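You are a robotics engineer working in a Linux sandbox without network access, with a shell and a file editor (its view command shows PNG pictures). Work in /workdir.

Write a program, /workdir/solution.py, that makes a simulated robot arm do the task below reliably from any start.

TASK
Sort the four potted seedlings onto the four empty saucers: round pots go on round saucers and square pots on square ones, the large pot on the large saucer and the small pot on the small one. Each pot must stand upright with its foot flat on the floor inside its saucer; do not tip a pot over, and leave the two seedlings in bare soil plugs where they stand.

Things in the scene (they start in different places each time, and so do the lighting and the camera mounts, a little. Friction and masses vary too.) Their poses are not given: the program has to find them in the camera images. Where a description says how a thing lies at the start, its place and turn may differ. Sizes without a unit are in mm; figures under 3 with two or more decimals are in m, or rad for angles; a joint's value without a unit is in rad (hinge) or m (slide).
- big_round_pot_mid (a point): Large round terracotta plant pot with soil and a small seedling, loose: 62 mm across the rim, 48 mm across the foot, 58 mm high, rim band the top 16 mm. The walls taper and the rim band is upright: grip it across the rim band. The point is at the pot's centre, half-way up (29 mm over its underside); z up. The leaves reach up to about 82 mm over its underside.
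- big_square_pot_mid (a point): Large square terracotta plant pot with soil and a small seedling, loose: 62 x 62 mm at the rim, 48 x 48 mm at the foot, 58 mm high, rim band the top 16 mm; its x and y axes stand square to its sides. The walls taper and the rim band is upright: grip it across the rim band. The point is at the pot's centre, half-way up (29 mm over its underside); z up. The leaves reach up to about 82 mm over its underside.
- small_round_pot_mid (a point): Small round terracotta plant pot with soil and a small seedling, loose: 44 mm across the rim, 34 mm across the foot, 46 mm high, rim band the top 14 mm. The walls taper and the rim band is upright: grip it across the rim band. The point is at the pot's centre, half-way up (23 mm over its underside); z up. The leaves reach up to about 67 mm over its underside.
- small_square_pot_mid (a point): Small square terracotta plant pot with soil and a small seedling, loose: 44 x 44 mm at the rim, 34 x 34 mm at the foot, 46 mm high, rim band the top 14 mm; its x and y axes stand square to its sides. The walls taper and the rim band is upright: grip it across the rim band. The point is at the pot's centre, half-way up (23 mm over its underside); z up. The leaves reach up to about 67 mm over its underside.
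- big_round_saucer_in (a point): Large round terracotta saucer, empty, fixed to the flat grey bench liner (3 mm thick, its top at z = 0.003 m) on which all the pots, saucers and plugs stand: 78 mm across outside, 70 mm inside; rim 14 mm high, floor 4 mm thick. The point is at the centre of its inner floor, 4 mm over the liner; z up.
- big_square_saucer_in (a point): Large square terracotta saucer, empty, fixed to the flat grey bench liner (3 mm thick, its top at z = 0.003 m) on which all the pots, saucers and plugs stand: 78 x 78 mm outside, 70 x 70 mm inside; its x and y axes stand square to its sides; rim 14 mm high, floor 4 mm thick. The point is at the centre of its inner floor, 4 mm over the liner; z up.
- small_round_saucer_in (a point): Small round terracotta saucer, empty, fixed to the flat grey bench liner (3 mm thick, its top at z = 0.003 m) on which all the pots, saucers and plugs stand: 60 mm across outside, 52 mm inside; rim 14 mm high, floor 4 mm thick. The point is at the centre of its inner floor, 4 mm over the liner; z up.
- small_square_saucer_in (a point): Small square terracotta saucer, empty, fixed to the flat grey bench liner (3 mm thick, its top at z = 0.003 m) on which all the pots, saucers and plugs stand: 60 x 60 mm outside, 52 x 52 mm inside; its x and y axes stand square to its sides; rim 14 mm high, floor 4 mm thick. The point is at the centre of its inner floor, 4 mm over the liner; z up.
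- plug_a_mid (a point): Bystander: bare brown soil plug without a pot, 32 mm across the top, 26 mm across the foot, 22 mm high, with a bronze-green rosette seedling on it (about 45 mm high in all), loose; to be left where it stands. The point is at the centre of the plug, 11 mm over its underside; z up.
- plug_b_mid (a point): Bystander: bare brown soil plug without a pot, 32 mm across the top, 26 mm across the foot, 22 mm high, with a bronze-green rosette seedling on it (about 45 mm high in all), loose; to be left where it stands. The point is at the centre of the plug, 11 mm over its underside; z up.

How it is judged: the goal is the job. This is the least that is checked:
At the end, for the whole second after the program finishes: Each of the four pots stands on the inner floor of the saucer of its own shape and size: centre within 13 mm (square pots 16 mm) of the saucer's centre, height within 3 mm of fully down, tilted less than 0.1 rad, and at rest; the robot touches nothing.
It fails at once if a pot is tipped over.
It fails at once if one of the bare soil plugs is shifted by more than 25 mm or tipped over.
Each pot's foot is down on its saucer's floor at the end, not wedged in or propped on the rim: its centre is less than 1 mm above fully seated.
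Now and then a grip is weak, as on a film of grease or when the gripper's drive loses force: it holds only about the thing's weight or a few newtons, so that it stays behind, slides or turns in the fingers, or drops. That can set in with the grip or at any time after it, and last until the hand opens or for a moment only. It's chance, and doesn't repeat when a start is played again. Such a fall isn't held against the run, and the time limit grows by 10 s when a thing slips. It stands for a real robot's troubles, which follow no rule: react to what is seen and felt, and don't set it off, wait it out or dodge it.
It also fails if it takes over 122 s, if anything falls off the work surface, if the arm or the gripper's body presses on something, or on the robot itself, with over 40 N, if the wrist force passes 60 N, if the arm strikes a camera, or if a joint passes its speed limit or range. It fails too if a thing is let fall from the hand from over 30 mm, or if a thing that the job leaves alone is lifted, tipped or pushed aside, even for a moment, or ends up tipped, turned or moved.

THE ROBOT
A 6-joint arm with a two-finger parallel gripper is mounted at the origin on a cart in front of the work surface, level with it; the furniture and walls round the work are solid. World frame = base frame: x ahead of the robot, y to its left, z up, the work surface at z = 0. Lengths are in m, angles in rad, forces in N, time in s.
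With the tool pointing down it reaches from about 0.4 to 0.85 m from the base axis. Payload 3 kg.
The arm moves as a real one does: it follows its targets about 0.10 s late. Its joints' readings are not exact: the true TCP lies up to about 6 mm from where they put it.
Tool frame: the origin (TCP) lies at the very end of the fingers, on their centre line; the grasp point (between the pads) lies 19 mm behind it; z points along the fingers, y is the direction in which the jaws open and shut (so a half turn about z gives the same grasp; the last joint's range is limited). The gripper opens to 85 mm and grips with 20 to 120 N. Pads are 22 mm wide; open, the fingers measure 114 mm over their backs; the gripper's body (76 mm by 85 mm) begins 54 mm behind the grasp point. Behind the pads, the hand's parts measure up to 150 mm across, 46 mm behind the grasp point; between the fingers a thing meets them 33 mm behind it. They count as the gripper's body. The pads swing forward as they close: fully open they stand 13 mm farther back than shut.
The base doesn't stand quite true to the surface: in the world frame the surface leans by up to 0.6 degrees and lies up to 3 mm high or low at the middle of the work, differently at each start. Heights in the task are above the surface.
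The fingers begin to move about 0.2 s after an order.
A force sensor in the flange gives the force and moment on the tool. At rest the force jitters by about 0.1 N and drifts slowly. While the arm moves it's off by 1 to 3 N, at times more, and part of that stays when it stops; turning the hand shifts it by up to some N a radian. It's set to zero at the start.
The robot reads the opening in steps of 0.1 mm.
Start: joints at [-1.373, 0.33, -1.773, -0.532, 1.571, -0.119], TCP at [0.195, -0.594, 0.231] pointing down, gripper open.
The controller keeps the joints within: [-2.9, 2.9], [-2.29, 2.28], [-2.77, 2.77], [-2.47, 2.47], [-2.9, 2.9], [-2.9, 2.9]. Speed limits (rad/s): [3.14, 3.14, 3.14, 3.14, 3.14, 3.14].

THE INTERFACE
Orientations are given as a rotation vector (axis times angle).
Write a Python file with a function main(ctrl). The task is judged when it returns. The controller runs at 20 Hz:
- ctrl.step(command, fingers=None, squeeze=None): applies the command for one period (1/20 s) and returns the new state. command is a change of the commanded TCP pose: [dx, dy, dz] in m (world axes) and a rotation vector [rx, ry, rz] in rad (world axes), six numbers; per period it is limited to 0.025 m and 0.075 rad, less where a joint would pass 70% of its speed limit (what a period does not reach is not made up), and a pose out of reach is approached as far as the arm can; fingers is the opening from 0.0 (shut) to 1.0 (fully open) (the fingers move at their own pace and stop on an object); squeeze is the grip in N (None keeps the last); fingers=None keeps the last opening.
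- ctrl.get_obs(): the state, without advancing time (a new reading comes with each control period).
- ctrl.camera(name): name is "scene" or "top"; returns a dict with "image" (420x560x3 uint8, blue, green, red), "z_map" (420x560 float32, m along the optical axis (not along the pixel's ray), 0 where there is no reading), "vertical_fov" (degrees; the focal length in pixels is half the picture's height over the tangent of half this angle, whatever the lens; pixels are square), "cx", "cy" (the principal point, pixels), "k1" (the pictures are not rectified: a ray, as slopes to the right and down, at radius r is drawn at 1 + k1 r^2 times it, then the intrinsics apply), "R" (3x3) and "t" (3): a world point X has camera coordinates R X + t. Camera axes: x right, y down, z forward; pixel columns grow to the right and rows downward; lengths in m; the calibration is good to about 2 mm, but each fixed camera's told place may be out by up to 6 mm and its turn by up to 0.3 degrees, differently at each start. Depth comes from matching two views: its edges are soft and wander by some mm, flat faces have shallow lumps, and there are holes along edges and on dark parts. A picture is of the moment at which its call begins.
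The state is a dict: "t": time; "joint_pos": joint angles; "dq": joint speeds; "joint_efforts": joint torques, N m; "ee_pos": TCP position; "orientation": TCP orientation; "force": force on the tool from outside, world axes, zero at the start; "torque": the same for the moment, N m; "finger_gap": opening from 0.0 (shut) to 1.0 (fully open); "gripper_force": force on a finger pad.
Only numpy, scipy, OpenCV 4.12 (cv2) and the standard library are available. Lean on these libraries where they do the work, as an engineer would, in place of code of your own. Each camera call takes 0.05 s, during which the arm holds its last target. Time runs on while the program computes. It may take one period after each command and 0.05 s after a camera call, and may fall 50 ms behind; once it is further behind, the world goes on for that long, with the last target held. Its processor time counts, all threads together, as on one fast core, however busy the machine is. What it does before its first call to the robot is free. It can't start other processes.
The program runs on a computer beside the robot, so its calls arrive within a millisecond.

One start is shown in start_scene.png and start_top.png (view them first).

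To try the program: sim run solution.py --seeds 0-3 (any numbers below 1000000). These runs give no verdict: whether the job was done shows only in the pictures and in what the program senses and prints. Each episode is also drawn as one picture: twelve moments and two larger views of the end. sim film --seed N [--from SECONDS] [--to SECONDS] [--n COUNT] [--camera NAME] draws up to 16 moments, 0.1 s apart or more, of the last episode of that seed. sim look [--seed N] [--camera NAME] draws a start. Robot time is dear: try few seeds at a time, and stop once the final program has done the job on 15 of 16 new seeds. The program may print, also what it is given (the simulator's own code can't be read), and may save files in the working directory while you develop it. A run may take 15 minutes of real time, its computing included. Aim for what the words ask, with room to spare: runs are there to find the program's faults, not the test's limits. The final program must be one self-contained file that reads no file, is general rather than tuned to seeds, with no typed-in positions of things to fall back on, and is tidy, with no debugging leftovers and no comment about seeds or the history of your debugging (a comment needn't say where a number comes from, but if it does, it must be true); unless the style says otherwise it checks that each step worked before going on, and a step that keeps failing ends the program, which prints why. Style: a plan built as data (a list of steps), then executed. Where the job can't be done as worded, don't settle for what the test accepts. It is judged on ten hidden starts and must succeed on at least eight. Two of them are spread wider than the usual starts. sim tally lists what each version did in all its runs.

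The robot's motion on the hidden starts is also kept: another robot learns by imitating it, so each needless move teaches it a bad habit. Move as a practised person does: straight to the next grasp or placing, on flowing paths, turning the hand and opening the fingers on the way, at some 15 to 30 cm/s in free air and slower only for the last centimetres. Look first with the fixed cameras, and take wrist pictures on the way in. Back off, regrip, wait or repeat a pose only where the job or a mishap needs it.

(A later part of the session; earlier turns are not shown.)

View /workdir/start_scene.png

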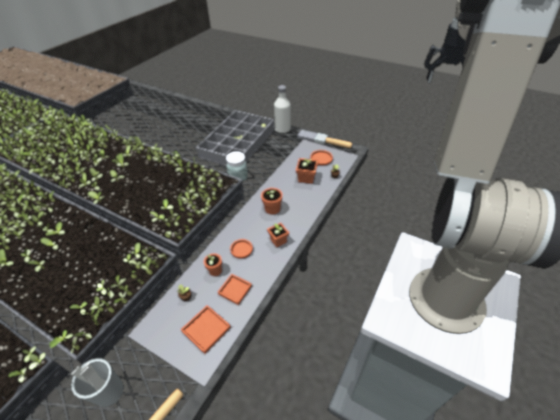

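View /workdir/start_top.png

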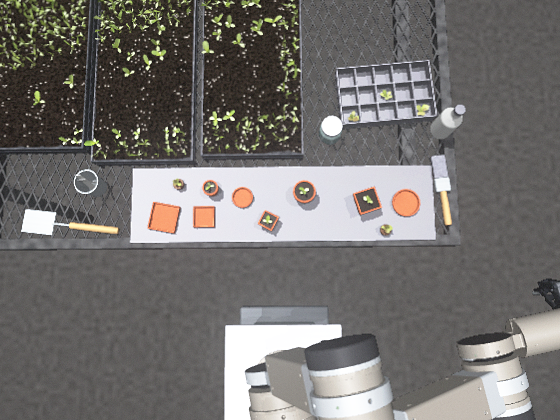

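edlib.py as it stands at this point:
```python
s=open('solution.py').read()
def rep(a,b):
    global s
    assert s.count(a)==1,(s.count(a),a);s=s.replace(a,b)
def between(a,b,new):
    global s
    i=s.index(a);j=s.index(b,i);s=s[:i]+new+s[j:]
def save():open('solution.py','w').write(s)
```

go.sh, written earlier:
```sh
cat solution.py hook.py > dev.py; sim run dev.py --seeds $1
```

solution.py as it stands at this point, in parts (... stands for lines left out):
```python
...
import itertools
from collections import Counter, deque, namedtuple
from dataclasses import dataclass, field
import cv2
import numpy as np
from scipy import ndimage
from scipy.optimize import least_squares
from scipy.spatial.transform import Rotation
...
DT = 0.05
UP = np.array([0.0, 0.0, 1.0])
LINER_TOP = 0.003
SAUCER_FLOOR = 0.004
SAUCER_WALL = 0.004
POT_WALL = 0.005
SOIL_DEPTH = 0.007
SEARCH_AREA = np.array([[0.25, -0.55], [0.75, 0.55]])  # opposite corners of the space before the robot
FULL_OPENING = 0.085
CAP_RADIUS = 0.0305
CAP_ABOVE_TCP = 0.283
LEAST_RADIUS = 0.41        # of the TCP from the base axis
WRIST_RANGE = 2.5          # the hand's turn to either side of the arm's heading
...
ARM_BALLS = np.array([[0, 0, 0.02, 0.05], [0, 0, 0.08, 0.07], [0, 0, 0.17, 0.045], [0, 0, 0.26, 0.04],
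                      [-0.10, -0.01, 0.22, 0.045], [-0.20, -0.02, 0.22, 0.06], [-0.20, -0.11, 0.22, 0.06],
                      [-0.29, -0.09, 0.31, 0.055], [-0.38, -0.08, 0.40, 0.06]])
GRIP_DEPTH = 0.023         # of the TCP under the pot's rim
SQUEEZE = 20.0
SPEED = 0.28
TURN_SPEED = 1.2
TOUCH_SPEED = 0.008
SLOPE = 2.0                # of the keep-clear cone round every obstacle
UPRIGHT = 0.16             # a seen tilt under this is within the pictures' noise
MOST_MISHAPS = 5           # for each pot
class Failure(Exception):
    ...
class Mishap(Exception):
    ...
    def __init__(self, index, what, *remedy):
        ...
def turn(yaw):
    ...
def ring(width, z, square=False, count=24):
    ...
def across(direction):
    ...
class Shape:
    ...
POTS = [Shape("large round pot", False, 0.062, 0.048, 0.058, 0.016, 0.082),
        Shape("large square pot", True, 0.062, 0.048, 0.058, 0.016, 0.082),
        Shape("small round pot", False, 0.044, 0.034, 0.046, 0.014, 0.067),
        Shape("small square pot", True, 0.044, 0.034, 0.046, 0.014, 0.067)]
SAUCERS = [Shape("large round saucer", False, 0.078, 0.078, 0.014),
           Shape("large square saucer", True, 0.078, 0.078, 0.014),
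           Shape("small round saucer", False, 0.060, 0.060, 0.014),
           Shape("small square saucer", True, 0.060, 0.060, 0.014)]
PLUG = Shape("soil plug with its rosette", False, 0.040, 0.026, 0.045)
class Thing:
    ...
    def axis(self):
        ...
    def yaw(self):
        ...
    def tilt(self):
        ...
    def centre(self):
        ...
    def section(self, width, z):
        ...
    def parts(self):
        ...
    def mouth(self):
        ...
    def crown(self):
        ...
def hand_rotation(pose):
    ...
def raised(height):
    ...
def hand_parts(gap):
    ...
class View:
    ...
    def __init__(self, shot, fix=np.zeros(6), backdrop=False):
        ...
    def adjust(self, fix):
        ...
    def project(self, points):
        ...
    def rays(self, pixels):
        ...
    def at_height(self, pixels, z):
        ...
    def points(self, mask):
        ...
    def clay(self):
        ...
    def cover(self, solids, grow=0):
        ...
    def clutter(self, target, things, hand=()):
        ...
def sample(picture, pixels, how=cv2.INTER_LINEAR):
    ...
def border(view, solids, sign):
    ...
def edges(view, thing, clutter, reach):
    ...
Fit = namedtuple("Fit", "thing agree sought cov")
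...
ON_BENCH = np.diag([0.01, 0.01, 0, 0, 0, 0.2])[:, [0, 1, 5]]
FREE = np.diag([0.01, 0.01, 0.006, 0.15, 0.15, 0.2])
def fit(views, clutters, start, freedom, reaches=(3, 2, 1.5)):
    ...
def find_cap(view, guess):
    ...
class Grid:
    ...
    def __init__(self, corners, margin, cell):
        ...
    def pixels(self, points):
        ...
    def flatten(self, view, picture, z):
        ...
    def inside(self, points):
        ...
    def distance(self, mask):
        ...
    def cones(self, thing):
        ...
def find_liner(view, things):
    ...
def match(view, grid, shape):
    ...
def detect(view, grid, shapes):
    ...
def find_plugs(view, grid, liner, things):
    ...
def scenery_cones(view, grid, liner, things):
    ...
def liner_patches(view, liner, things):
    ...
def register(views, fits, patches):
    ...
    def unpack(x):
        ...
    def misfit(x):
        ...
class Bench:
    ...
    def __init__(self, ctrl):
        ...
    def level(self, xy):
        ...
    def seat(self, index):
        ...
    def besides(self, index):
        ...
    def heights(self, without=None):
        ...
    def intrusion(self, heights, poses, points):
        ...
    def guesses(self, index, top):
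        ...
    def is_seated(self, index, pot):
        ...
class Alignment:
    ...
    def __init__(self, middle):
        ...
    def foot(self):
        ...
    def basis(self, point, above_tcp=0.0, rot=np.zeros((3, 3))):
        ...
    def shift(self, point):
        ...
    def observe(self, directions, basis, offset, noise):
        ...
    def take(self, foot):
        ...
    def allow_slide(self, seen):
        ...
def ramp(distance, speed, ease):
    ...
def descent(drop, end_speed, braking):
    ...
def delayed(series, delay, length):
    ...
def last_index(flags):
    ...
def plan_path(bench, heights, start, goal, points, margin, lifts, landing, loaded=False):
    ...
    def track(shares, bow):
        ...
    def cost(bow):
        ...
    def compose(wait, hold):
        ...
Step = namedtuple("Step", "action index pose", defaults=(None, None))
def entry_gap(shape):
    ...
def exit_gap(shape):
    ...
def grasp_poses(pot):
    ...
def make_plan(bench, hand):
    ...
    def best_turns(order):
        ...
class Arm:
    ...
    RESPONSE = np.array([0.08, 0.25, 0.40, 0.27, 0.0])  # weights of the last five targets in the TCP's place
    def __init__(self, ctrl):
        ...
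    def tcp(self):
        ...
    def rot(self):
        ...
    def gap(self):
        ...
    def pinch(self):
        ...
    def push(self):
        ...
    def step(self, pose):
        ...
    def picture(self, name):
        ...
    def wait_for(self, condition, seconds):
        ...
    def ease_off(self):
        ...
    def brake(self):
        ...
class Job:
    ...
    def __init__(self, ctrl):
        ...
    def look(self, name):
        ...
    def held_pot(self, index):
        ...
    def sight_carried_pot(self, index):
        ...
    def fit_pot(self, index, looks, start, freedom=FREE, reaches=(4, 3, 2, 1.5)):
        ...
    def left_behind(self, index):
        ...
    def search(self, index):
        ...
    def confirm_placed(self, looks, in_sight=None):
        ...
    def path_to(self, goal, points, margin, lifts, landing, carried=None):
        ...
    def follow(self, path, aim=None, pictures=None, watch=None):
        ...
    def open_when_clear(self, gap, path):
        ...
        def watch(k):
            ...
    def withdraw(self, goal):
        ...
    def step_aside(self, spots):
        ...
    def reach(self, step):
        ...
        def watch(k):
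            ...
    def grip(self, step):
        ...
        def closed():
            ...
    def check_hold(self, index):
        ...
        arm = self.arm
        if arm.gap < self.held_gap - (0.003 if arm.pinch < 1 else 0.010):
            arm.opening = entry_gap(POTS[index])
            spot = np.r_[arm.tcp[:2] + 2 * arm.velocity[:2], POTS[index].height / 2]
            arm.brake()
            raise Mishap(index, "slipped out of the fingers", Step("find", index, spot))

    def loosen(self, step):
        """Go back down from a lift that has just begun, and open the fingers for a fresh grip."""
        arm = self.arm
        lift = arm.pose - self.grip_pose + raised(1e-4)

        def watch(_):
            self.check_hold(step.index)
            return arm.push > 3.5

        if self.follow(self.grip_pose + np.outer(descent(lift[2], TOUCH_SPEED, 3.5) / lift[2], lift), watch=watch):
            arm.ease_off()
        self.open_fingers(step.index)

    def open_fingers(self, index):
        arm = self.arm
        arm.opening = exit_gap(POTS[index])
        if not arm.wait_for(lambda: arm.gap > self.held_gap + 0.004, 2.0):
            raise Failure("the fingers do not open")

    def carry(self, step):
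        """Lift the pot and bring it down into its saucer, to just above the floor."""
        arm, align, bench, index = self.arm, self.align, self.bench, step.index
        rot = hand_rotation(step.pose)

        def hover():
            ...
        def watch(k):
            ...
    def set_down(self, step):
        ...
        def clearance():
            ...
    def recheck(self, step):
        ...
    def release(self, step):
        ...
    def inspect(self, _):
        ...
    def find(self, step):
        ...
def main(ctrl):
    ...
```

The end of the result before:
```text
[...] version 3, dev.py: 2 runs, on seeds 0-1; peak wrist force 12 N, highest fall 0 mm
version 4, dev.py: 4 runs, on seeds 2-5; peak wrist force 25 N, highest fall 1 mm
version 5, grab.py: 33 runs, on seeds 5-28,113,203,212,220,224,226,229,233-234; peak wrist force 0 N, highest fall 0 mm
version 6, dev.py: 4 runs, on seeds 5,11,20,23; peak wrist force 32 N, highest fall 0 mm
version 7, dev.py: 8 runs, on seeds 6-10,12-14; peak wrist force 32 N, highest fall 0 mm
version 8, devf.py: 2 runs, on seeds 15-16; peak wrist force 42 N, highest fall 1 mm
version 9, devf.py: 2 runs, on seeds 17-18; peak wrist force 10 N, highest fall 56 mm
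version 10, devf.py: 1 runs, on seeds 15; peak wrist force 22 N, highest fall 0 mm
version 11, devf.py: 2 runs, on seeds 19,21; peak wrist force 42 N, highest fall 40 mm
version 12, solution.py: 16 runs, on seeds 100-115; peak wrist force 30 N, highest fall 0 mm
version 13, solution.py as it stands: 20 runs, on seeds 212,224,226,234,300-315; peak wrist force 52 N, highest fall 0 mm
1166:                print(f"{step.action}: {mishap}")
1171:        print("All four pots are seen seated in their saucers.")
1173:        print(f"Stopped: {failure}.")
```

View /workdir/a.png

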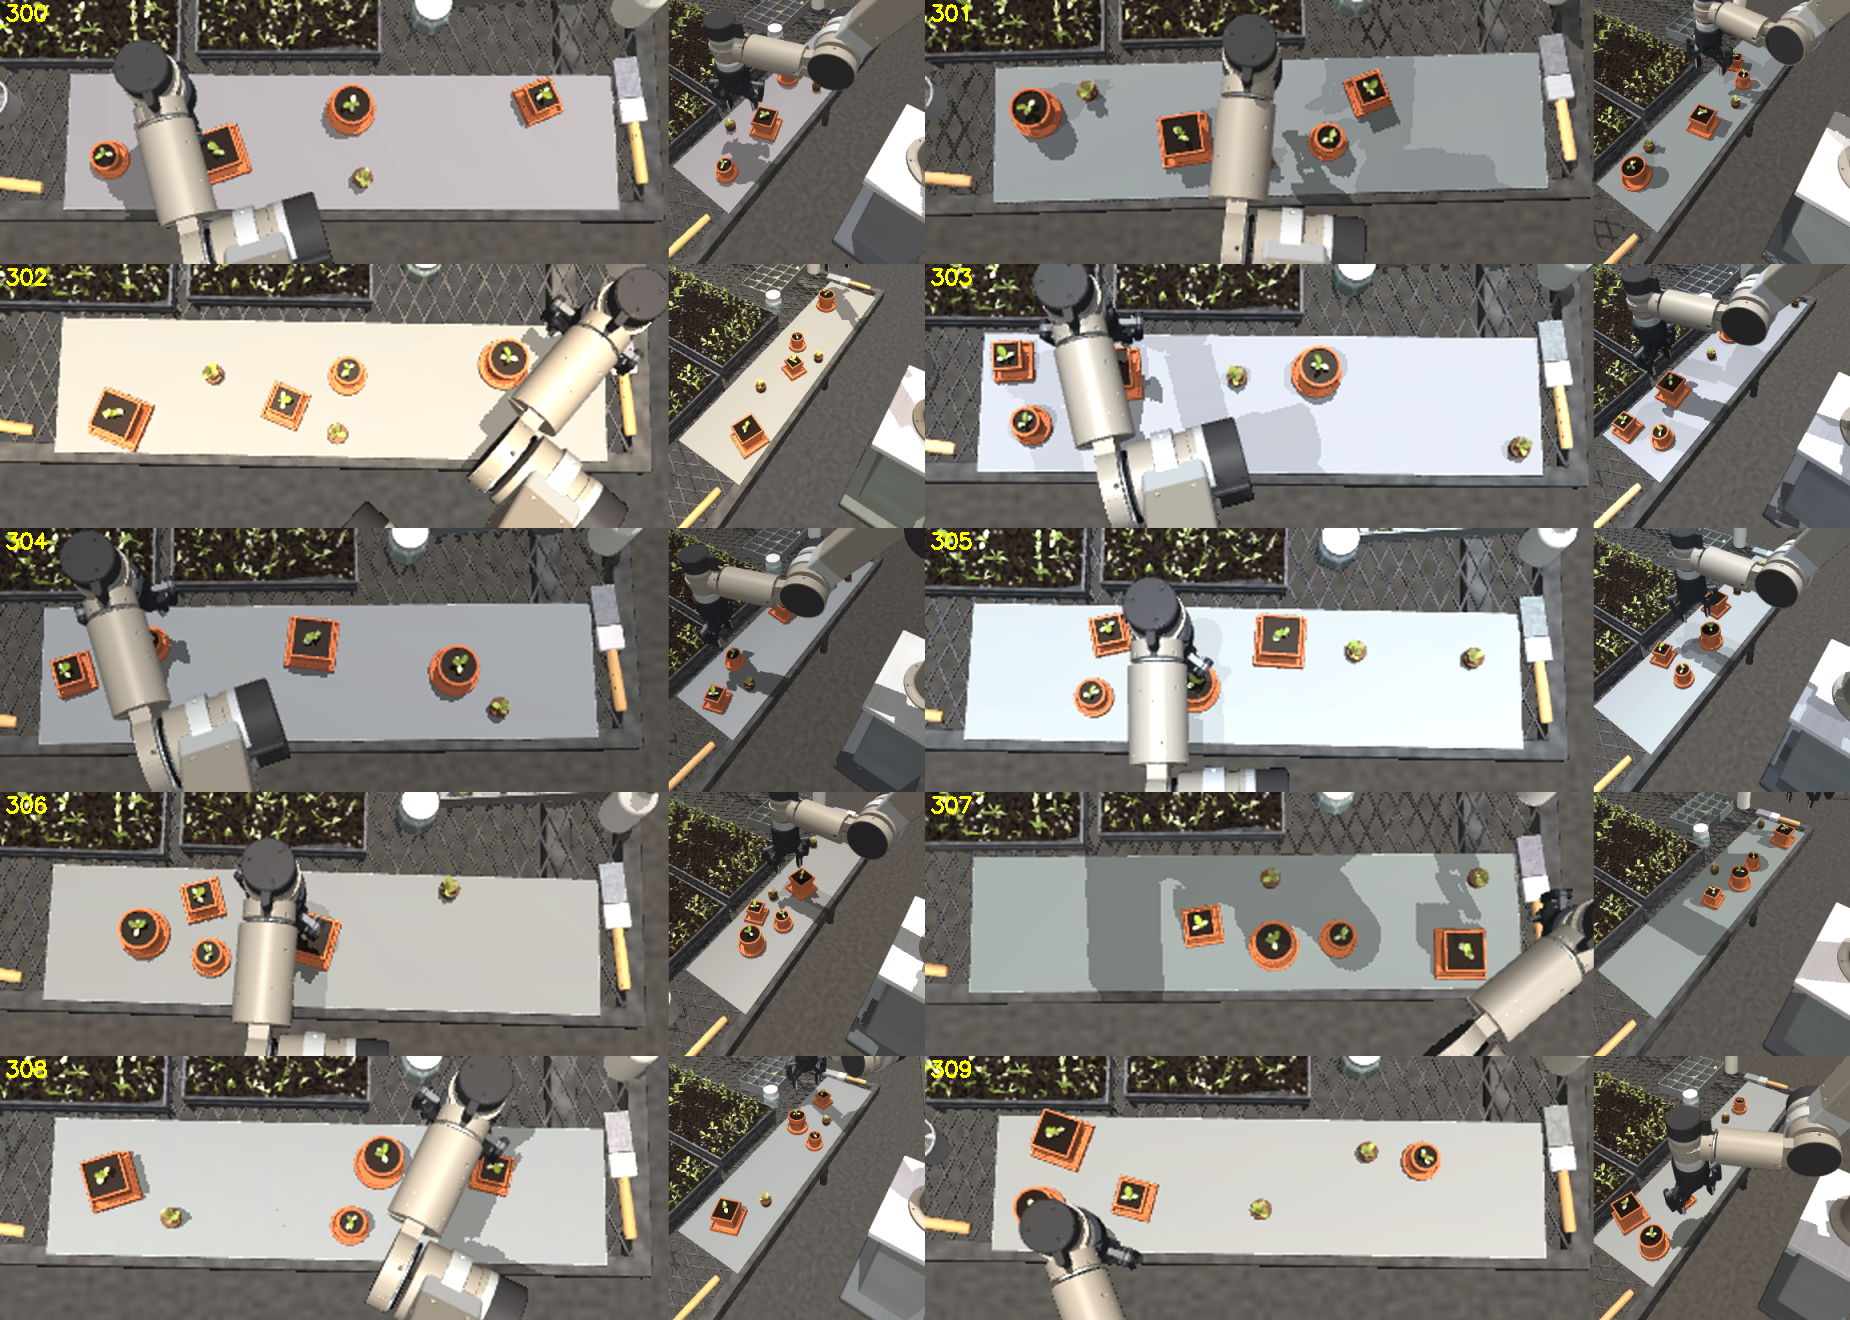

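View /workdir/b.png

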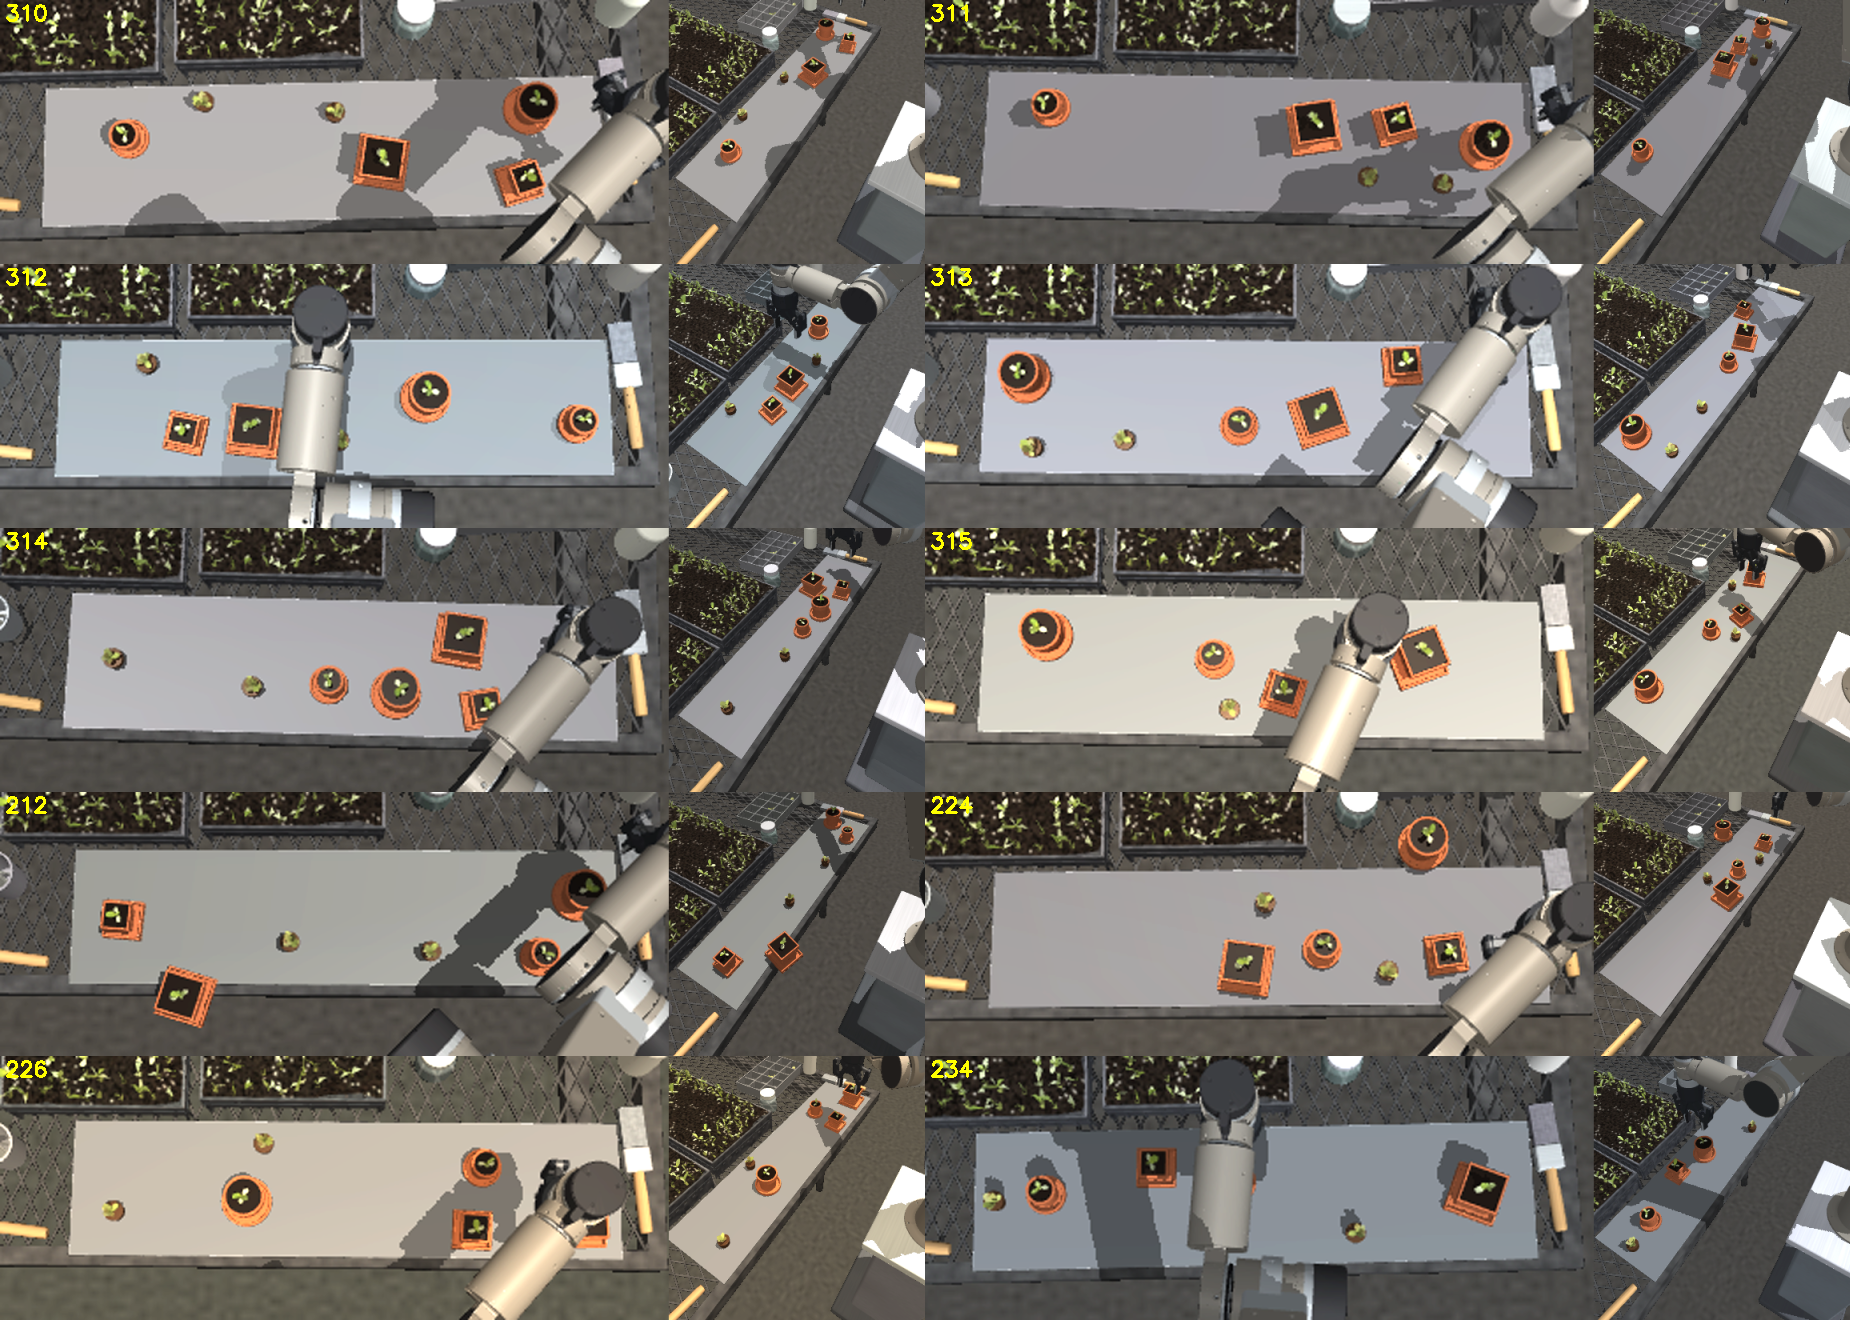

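```bash
cd /workdir; sh go.sh 310 | cut -c1-120; python3 - <<'E'
import pickle,glob,os,numpy as np
O=pickle.load(open(max(glob.glob('/workdir/logs/*.pkl'),key=os.path.getmtime),'rb'))['obs']
for o in O:
    if abs(o['force'][2])>12:print('%.2f'%o['t'],o['act'],(o['cmd'][2]*1e3).round(1),(o['ee_pos']*1e3).round(1),o['force'].round(1),round(o['finger_gap']*85,1))
E
```

```text
seed 310: ran (24.11 s, 0.36 s of it while the program computed)
  peaks (forces smoothed over 0.04 s; joint_speed as a share of its limit): {'wrist_N': 22.7, 'joint_speed': 0.59}
  printed:
    4.26 grip 2 gap 43.0 F 21 shift [-2.5 -2.4  4.6] foot [ 0.3  0.4 24. ]
    6.26 carry 2 dgap 0.0 minF 21 foot [ 1.   0.6 23.4] apex 57
    6.66 set_down 2 n 8 push 12.5 off [-0.2 -0.4  1.2]
    8.61 grip 1 gap 61.4 F 21 shift [-2.9 -3.   3.9] foot [ 0.8 -0.1 35.2]
    11.46 carry 1 dgap 0.0 minF 20 foot [ 2.6 -0.5 36.7] apex 98
    11.86 set_down 1 n 8 push 9.1 off [-1.2  0.4 -1. ]
    13.81   check 1 True [0.4 1.3 0. ] rim [-1.   1.8] tilt 0.03 [50 37] [50 55]
    13.81   check 2 True [-0.4  2.5  0.3] rim [0.2 0.2] tilt 0.05 [25 41] [25 44]
    14.21 grip 3 gap 43.5 F 21 shift [-3.9 -2.4  4.7] foot [-1.3  0.3 24.3]
    17.01 carry 3 dgap 0.0 minF 21 foot [-1.8  0.5 25.5] apex 132
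    17.41 set_down 3 n 8 push 8.0 off [ 0.4 -2.1  0.4]
    19.46 grip 0 gap 61.0 F 22 shift [-3.5 -2.3  5.5] foot [-2.4 -0.2 36.5]
    21.21 carry 0 dgap 0.0 minF 22 foot [-2.2 -0.2 36.7] apex 74
    21.36 set_down 0 n 3 push 4.0 off [ 0.9 -2.7  4. ]
    22.71   check 0 True [ 3.2 -3.2 -0.2] rim [ 2.  -4.2] tilt 0.03 [59 45] [59 48]
    22.71   check 3 True [ 0.1 -1.4 -0.1] rim [ 1.4 -1.4] tilt 0.03 [32 28] [32 38]
    All four pots are seen seated in their saucers.
    log 3082
seed 310 drawn, picture: /workdir/pics/film_100_310.png
1 run
6.71 release 24.0 [511.3 301.1  24.8] [-10.6  -2.7  21.7] 43.1
6.76 release 24.0 [511.3 301.1  24.8] [-10.   -2.3  21.4] 43.1
6.81 release 24.0 [511.3 301.1  24.8] [-10.6  -2.5  21.1] 43.1
6.86 release 24.0 [511.3 301.1  24.8] [-10.5  -2.4  21. ] 43.1
8.56 grip 31.7 [423.7 328.7  32.1] [-3.1  1.8 15.6] 61.4
8.61 grip 31.7 [423.7 328.7  32.1] [-3.2  1.7 15.3] 61.4
14.16 grip 20.8 [425.2 141.2  22.2] [-5.1 -1.  12.4] 43.5
14.21 grip 20.8 [425.2 141.2  22.2] [-2.2 -0.3 13.2] 43.5
14.31 carry 21.2 [425.2 141.2  22.2] [-2.6 -0.6 13.2] 43.5
14.36 carry 23.0 [425.2 141.2  22.2] [-2.7 -0.2 13.4] 43.5
```

```bash
cd /workdir; cat > fault2.py <<'E'

ST={'n':0,'done':set()}
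_ws=W.step
def ws(s,cmd,**k):
    j=CUR['job']
    if CUR['act']=='carry':
        key=len(j.bench.placed);ST['n']+=1
        if key not in ST['done'] and ST['n']==1+key%2:ST['done'].add(key);k['fingers']=1.;ev('INJECT slide')
    else:ST['n']=0
    return _ws(s,cmd,**k)
W.step=ws
E
cat > pk.py <<'E'
import pickle,glob,os,itertools,numpy as np
O=pickle.load(open(max(glob.glob('/workdir/logs/*.pkl'),key=os.path.getmtime),'rb'))['obs']
print([(a,len(g),round(max(o['force'][2] for o in g).item())) for a,g in((a,list(g)) for a,g in itertools.groupby(O,lambda o:o['act'])) if a in('loosen','grip')])
E
t(){ cat solution.py hook.py fault2.py > devf.py; sim run devf.py --seeds 310 | grep -e peaks -e carry: -e All -e Stop -e set_down:; python3 pk.py; }
echo BEFORE; t
cat > ed12.py <<'E'
from edlib import *
rep('''        if self.follow(self.grip_pose + np.outer(descent(lift[2], TOUCH_SPEED, 3.5) / lift[2], lift), watch=watch):
''','''        # The pot may have slid, so it may touch down at any height: creep all the way.
        if self.follow(self.grip_pose + np.outer(descent(lift[2], TOUCH_SPEED, 0.5) / lift[2], lift), watch=watch):
''')
save()
E
python3 ed12.py; echo AFTER; t
```

```text
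BEFORE
  peaks (forces smoothed over 0.04 s; joint_speed as a share of its limit): {'wrist_N': 27.8, 'joint_speed': 0.48}
    carry: the small round pot was felt to slip as it was lifted
    set_down: the large square pot slipped out of the fingers
    All four pots are seen seated in their saucers.
[('grip', 7, 5), ('loosen', 12, 31), ('grip', 6, 4), ('grip', 7, 15), ('grip', 7, 0), ('grip', 7, 6)]
AFTER
  peaks (forces smoothed over 0.04 s; joint_speed as a share of its limit): {'wrist_N': 27.34, 'joint_speed': 0.59}
    carry: the small round pot was felt to slip as it was lifted
    All four pots are seen seated in their saucers.
[('grip', 7, 5), ('loosen', 18, 29), ('grip', 6, 7), ('grip', 7, 15), ('grip', 7, 1), ('grip', 7, 2)]
```

```bash
cd /workdir; python3 - <<'E'
import pickle,glob,os,numpy as np
O=pickle.load(open(max(glob.glob('/workdir/logs/*.pkl'),key=os.path.getmtime),'rb'))['obs']
for o in O:
    if 4.1<o['t']<6.3:print('%.2f'%o['t'],o['act'],(o['cmd'][2]*1e3).round(1),(o['ee_pos']*1e3).round(1),o['force'].round(1),round(o['finger_gap']*85,1),round(o['gripper_force']))
E
```

```text
4.11 grip 20.6 [504.1  90.5  22. ] [-2.   0.1  0.9] 64.2 0
4.16 grip 20.6 [504.2  90.5  21.9] [-1.9  0.2  0.6] 57.0 0
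4.21 grip 20.6 [504.4  90.6  22. ] [-2.  -0.3  0.4] 49.7 0
4.26 grip 20.6 [504.7  90.6  22.2] [-2.8 -0.3  4.5] 43.1 20
4.31 grip 20.6 [504.8  90.6  22.4] [-2.5  0.2 -1.4] 43.0 21
4.41 carry 20.9 [505.1  90.6  22.7] [-2.3  0.4 -0.9] 43.0 21
4.46 carry 22.3 [505.1  90.6  22.7] [-2.2  0.1 -1.4] 43.0 21
4.51 carry 25.5 [504.8  90.6  22.5] [-2.   0.8 -0.8] 43.0 21
4.56 carry 30.8 [504.2  90.5  23.5] [-2.1  1.4 -1.9] 43.0 21
4.61 carry 37.5 [503.7  90.5  26.8] [-1.9  0.3 -0.4] 48.9 0
4.66 loosen 37.6 [503.6  90.5  31.6] [-0.5  0.9 -0.6] 44.5 1
4.71 loosen 36.8 [503.8  90.4  35. ] [-2.1  1.  -0.1] 42.8 24
4.76 loosen 36.0 [503.8  90.4  36.2] [-2.5  0.7 -1. ] 42.8 24
4.81 loosen 35.2 [503.6  90.4  36.2] [-2.8  0.2 -2.2] 42.8 24
4.86 loosen 34.5 [503.7  90.4  36.2] [-1.9  0.5 -1. ] 42.8 24
4.91 loosen 33.7 [503.6  90.5  36.2] [-2.2 -0.1 -1.4] 42.8 24
4.96 loosen 33.0 [503.6  90.8  36.2] [-2.   0.  -2.2] 42.8 24
5.01 loosen 32.3 [503.2  91.   35.6] [-2.2 -0.3 -1.4] 42.8 24
5.06 loosen 31.6 [502.6  91.1  34.2] [-2.7 -0.5 -3. ] 42.8 24
5.11 loosen 30.9 [502.6  91.1  33.4] [-1.8 -0.7 -1.4] 42.8 24
5.16 loosen 30.3 [502.5  91.1  32.3] [-1.5 -0.  -0.8] 42.8 24
5.21 loosen 29.6 [502.8  91.1  31.9] [-7.7  1.1 21.6] 42.8 26
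5.26 loosen 31.5 [503.1  91.1  31.8] [-9.3  0.3 28.5] 42.8 26
5.31 loosen 31.5 [503.1  91.1  31.8] [-9.3  0.2 27.1] 42.8 26
5.36 loosen 31.5 [503.1  91.1  31.8] [-9.   0.  26.9] 42.8 26
5.41 loosen 31.5 [503.1  91.1  31.8] [-9.1 -0.  27. ] 42.8 26
5.46 loosen 31.5 [503.1  91.1  31.8] [-9.1  0.1 26.7] 42.8 26
5.51 loosen 31.5 [503.   91.1  31.7] [-1.8 -0.5  1.1] 48.6 0
5.56 grip 31.5 [503.   91.1  31.7] [-2.3  0.1 -0.6] 55.8 0
5.71 grip 31.5 [503.   91.1  31.7] [-1.7 -0.   0.2] 57.9 0
5.76 grip 31.5 [503.   91.1  31.6] [-1.6  0.2  0.9] 52.2 0
5.81 grip 31.5 [502.6  91.1  31.3] [-1.8 -0.  -0.1] 44.9 0
5.86 grip 31.5 [502.8  91.   31.4] [-3.6  0.7  7.1] 43.0 20
5.91 grip 31.5 [503.   91.   31.4] [-2.4 -0.4 -0.3] 43.0 20
6.01 carry 31.9 [503.2  91.   31.4] [-3.3 -0.7  3.2] 43.0 21
6.06 carry 33.6 [503.3  91.   31.4] [-4.9 -0.4  9.4] 43.0 21
6.11 carry 37.5 [503.   91.   31.5] [-1.9  0.1 -2. ] 43.0 21
6.16 carry 43.7 [502.7  91.   33.2] [-2.4  0.4 -3.7] 43.0 21
6.21 carry 50.9 [502.9  91.   37.6] [-1.7  0.6 -2.7] 43.0 21
6.26 carry 57.1 [503.1  91.   43.5] [-0.7  0.4 -2. ] 43.0 21
```

```bash
cd /workdir; cat > ed13.py <<'E'
from edlib import *
between("    def loosen","    def open_fingers",'''    def loosen(self, step):
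        """Put the pot back from a lift that has just begun, and bring the opened fingers to full depth again."""
        arm = self.arm

        def way_back(end_speed, braking):
            lift = arm.pose - self.grip_pose
            height = max(lift[2], 1e-4)
            return self.grip_pose + np.outer(descent(height, end_speed, braking) / height, lift)

        def touched(_):
            self.check_hold(step.index)
            return arm.push > 3.5

        # The pot may have slid, so it may touch down at any height: creep all the way.
        if self.follow(way_back(TOUCH_SPEED, 0.5), watch=touched):
            arm.ease_off()
        self.open_fingers(step.index)
        self.follow(way_back(0.03, 6))

''')
save()
E
python3 ed13.py; cat solution.py hook.py fault2.py > devf.py; sim run devf.py --seeds 310 | grep -e peaks -e carry: -e All -e Stop -e set_down: -e grip -e Error; python3 pk.py
```

```text
  peaks (forces smoothed over 0.04 s; joint_speed as a share of its limit): {'wrist_N': 28.79, 'joint_speed': 0.59}
    4.27 grip 2 gap 43.0 F 21 shift [-2.5 -2.2  4.6] foot [ 0.5  0.3 24.2]
    carry: the small round pot was felt to slip as it was lifted
    6.17 grip 2 gap 43.1 F 21 shift [-2.8 -2.2  4.5] foot [ 0.4  0.2 23.5]
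    10.47 grip 1 gap 61.4 F 21 shift [-3.  -2.9  3.8] foot [ 0.7 -0.  35.4]
    16.32 grip 3 gap 43.5 F 21 shift [-3.9 -2.3  4.7] foot [-1.3  0.3 24.2]
    21.67 grip 0 gap 61.0 F 22 shift [-3.6 -2.2  5.4] foot [-2.5 -0.1 36.5]
    All four pots are seen seated in their saucers.
[('grip', 7, 5), ('loosen', 24, 30), ('grip', 6, 2), ('grip', 7, 14), ('grip', 7, 1), ('grip', 7, 5)]
```

```bash
cd /workdir; for r in 400-407 408-415; do sim run solution.py --seeds $r | grep -v -e printed -e drawn | sed 's/(forces.*limit)//'; done; python3 - <<'E'
import cv2,glob,os,numpy as np
T=[]
for s in range(400,416):
    f=max(glob.glob('pics/film_*_%d.png'%s),key=os.path.getmtime);I=cv2.imread(f)
    a=cv2.resize(I[675+140:675+290,110:490],(836,330),interpolation=cv2.INTER_CUBIC);b=I[675+120:675+450,730:1050]
    im=cv2.convertScaleAbs(np.hstack([a,b]),alpha=1.4);im=cv2.resize(im,None,fx=.8,fy=.8,interpolation=cv2.INTER_AREA);cv2.putText(im,str(s),(5,20),0,.7,(0,255,255),2);T.append(im)
cv2.imwrite('a.png',np.vstack([np.hstack(T[i:i+2]) for i in range(0,8,2)]));cv2.imwrite('b.png',np.vstack([np.hstack(T[i:i+2]) for i in range(8,16,2)]))
E
sim tally | tail -1
```

View /workdir/a.png

View /workdir/b.png

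```text
seed 400: ran (24.52 s, 0.37 s of it while the program computed)
  peaks : {'wrist_N': 29.62, 'joint_speed': 0.57}
    All four pots are seen seated in their saucers.
seed 401: ran (27.42 s, 0.38 s of it while the program computed)
  peaks : {'wrist_N': 24.53, 'joint_speed': 0.38}
    carry: the small square pot was felt to slip as it was lifted
    All four pots are seen seated in their saucers.
seed 402: ran (23.04 s, 0.34 s of it while the program computed)
  peaks : {'wrist_N': 21.95, 'joint_speed': 0.51}
    All four pots are seen seated in their saucers.
seed 403: ran (30.77 s, 0.57 s of it while the program computed)
  peaks : {'wrist_N': 22.58, 'joint_speed': 0.5}
    inspect: the large round pot is not seen seated in its saucer
    All four pots are seen seated in their saucers.
seed 404: ran (23.18 s, 0.33 s of it while the program computed)
  peaks : {'wrist_N': 23.55, 'joint_speed': 0.56}
    All four pots are seen seated in their saucers.
seed 405: ran (26.11 s, 0.36 s of it while the program computed)
  peaks : {'wrist_N': 24.57, 'joint_speed': 0.3}
    carry: the small round pot was felt to slip as it was lifted
    All four pots are seen seated in their saucers.
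seed 406: ran (22.46 s, 0.31 s of it while the program computed)
  peaks : {'wrist_N': 21.44, 'joint_speed': 0.6}
    All four pots are seen seated in their saucers.
seed 407: ran (24.65 s, 0.3 s of it while the program computed)
  peaks : {'wrist_N': 29.21, 'joint_speed': 0.27}
    carry: the large round pot was felt to slip as it was lifted
    All four pots are seen seated in their saucers.
8 run
seed 408: ran (23.63 s, 0.43 s of it while the program computed)
  peaks : {'wrist_N': 16.24, 'joint_speed': 0.37}
    All four pots are seen seated in their saucers.
seed 409: ran (27.37 s, 0.38 s of it while the program computed)
  peaks : {'wrist_N': 26.26, 'joint_speed': 0.44}
    carry: the large round pot slipped out of the fingers
    All four pots are seen seated in their saucers.
seed 410: ran (26.41 s, 0.36 s of it while the program computed)
  peaks : {'wrist_N': 24.58, 'joint_speed': 0.32}
    set_down: the small round pot touched something above its saucer's floor
    All four pots are seen seated in their saucers.
seed 411: ran (24.74 s, 0.34 s of it while the program computed)
  peaks : {'wrist_N': 23.93, 'joint_speed': 0.52}
    All four pots are seen seated in their saucers.
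seed 412: ran (23.1 s, 0.35 s of it while the program computed)
  peaks : {'wrist_N': 27.91, 'joint_speed': 0.49}
    All four pots are seen seated in their saucers.
seed 413: ran (24.37 s, 0.33 s of it while the program computed)
  peaks : {'wrist_N': 27.0, 'joint_speed': 0.45}
    All four pots are seen seated in their saucers.
seed 414: ran (22.7 s, 0.35 s of it while the program computed)
  peaks : {'wrist_N': 25.14, 'joint_speed': 0.43}
    All four pots are seen seated in their saucers.
seed 415: ran (25.56 s, 0.36 s of it while the program computed)
  peaks : {'wrist_N': 24.89, 'joint_speed': 0.36}
    carry: the large square pot was felt to slip as it was lifted
    All four pots are seen seated in their saucers.
8 run
version 18, solution.py as it stands: 16 runs, on seeds 400-415; peak wrist force 30 N, highest fall 0 mm
```

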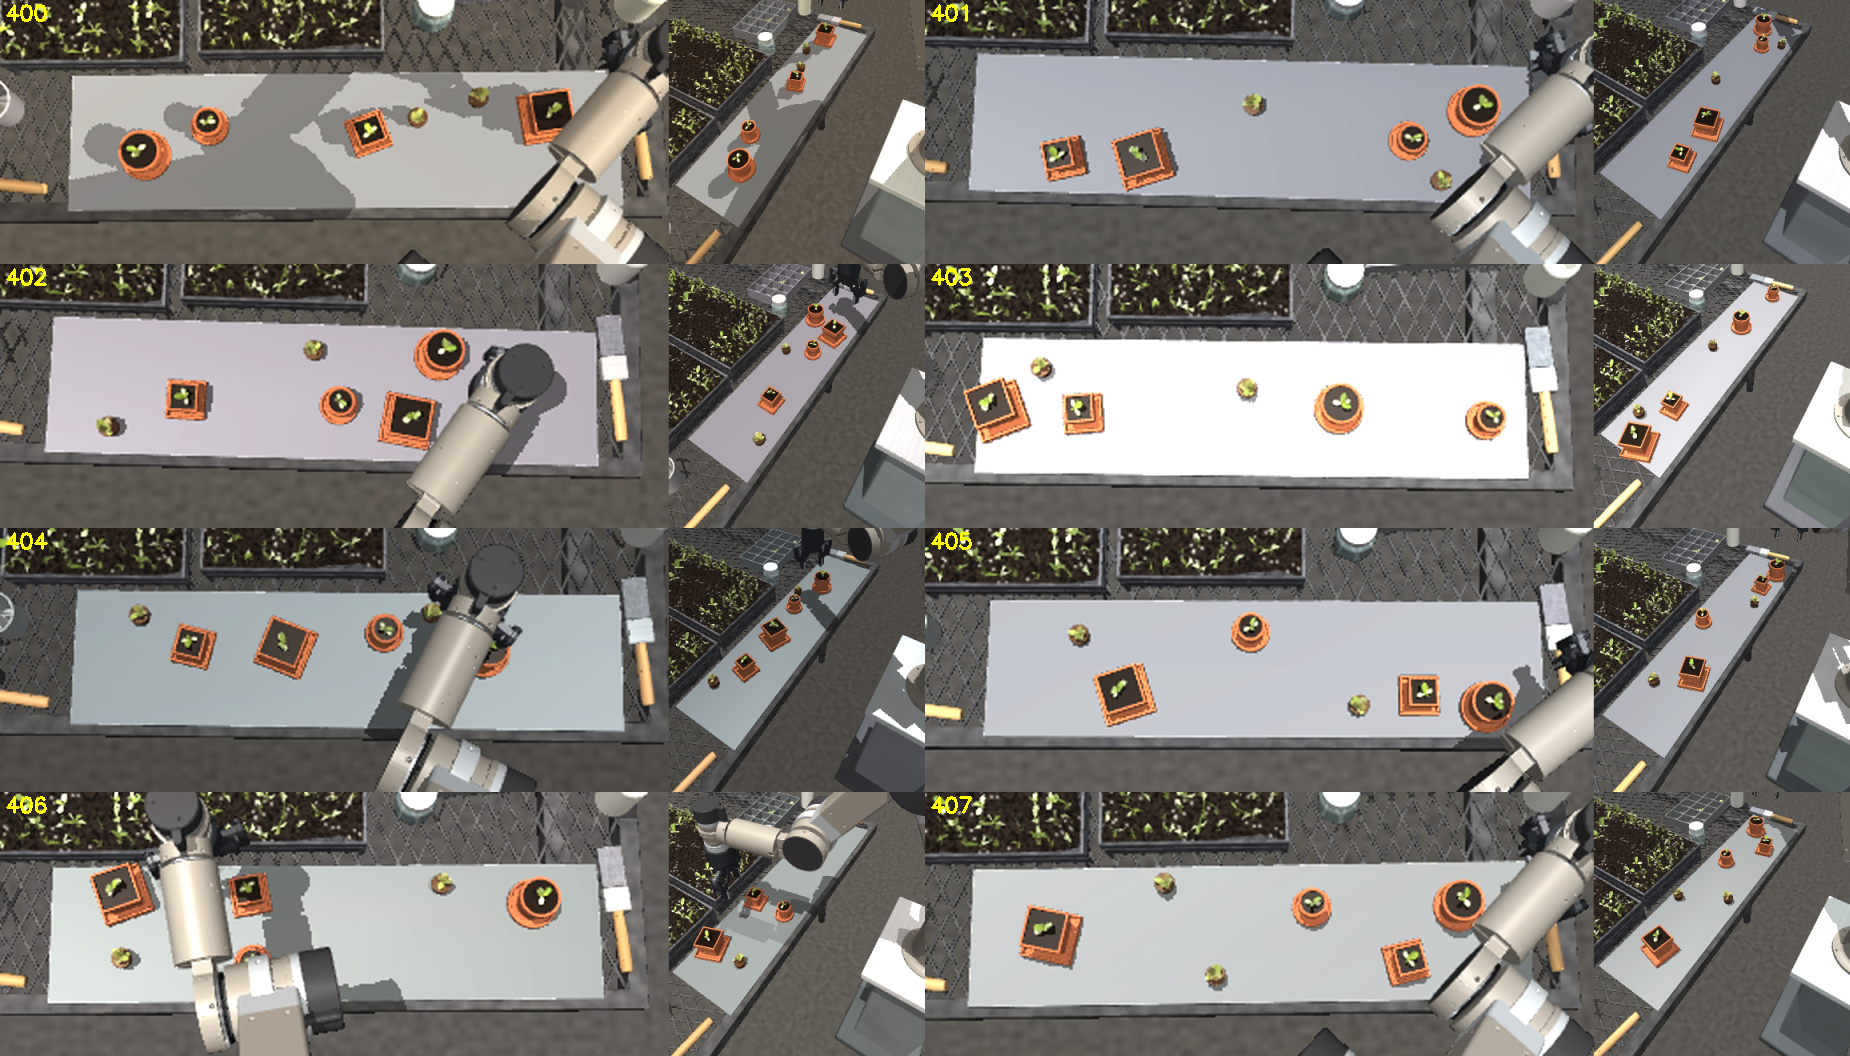

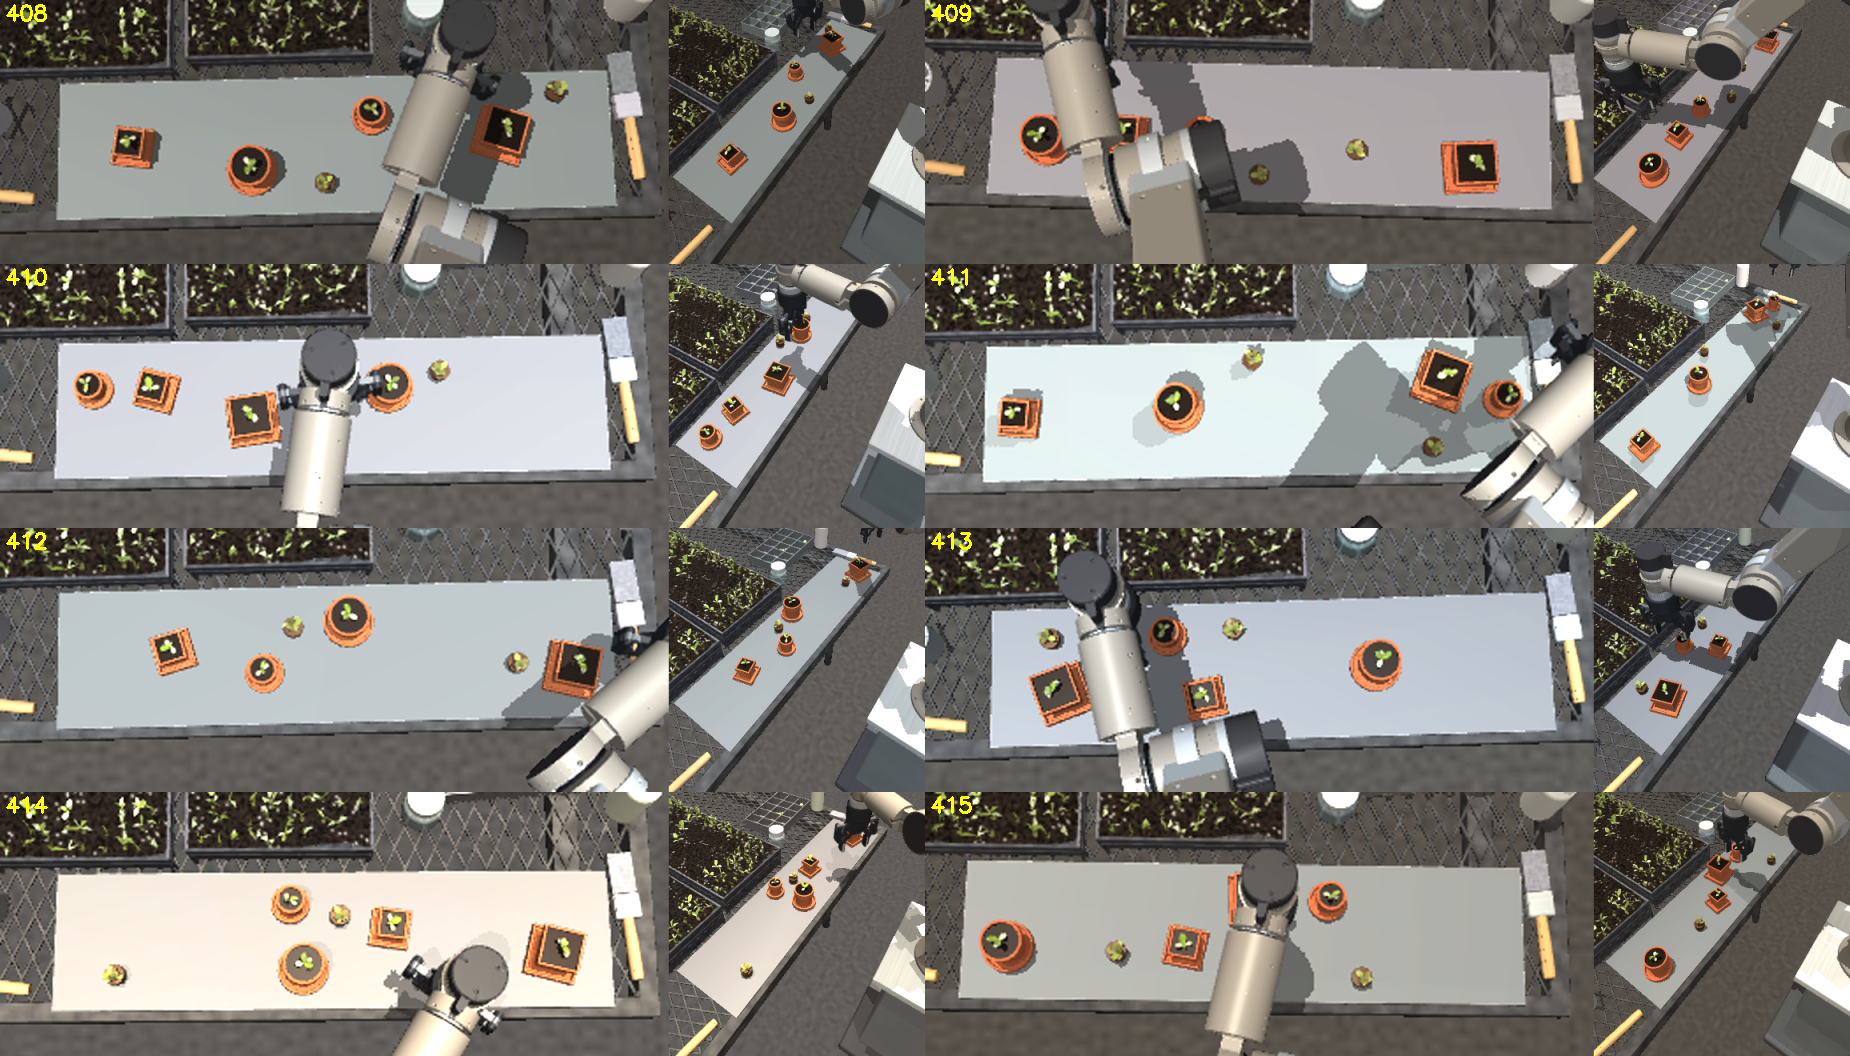

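```bash
cd /workdir; python3 - <<'E'
import cv2,glob,numpy as np
cv2.imwrite('a.png',np.vstack([cv2.imread(glob.glob('pics/film_*_%d.png'%s)[0])[:675] for s in(403,409)]))
E
mkdir -p dev; mv p[123].py t[0-9]*.py ed*.py e1.py ex*.py ex*.pkl v.py v1.py ld.py pl.py pk.py hook.py fault*.py dev.py devf.py grab.py go*.sh data* logs looks b.png c.png f113.png dev/; ls
```

View /workdir/a.png

```text
a.png
dev
pics
r.txt
solution.py
start_scene.png
start_top.png
```

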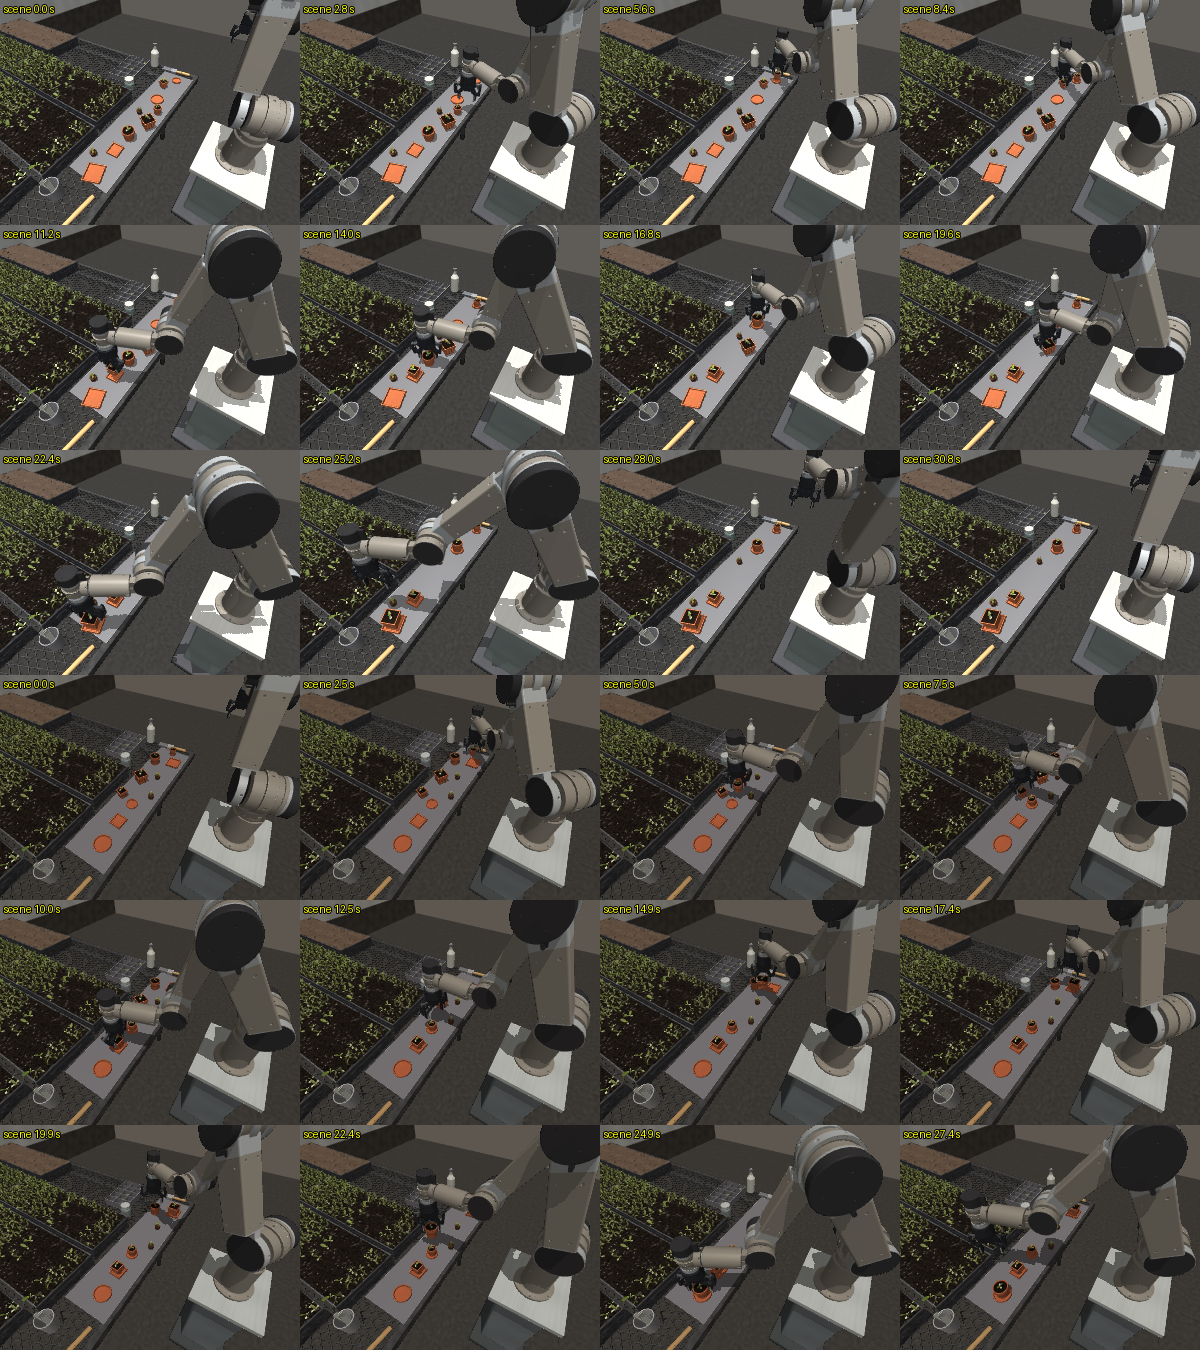

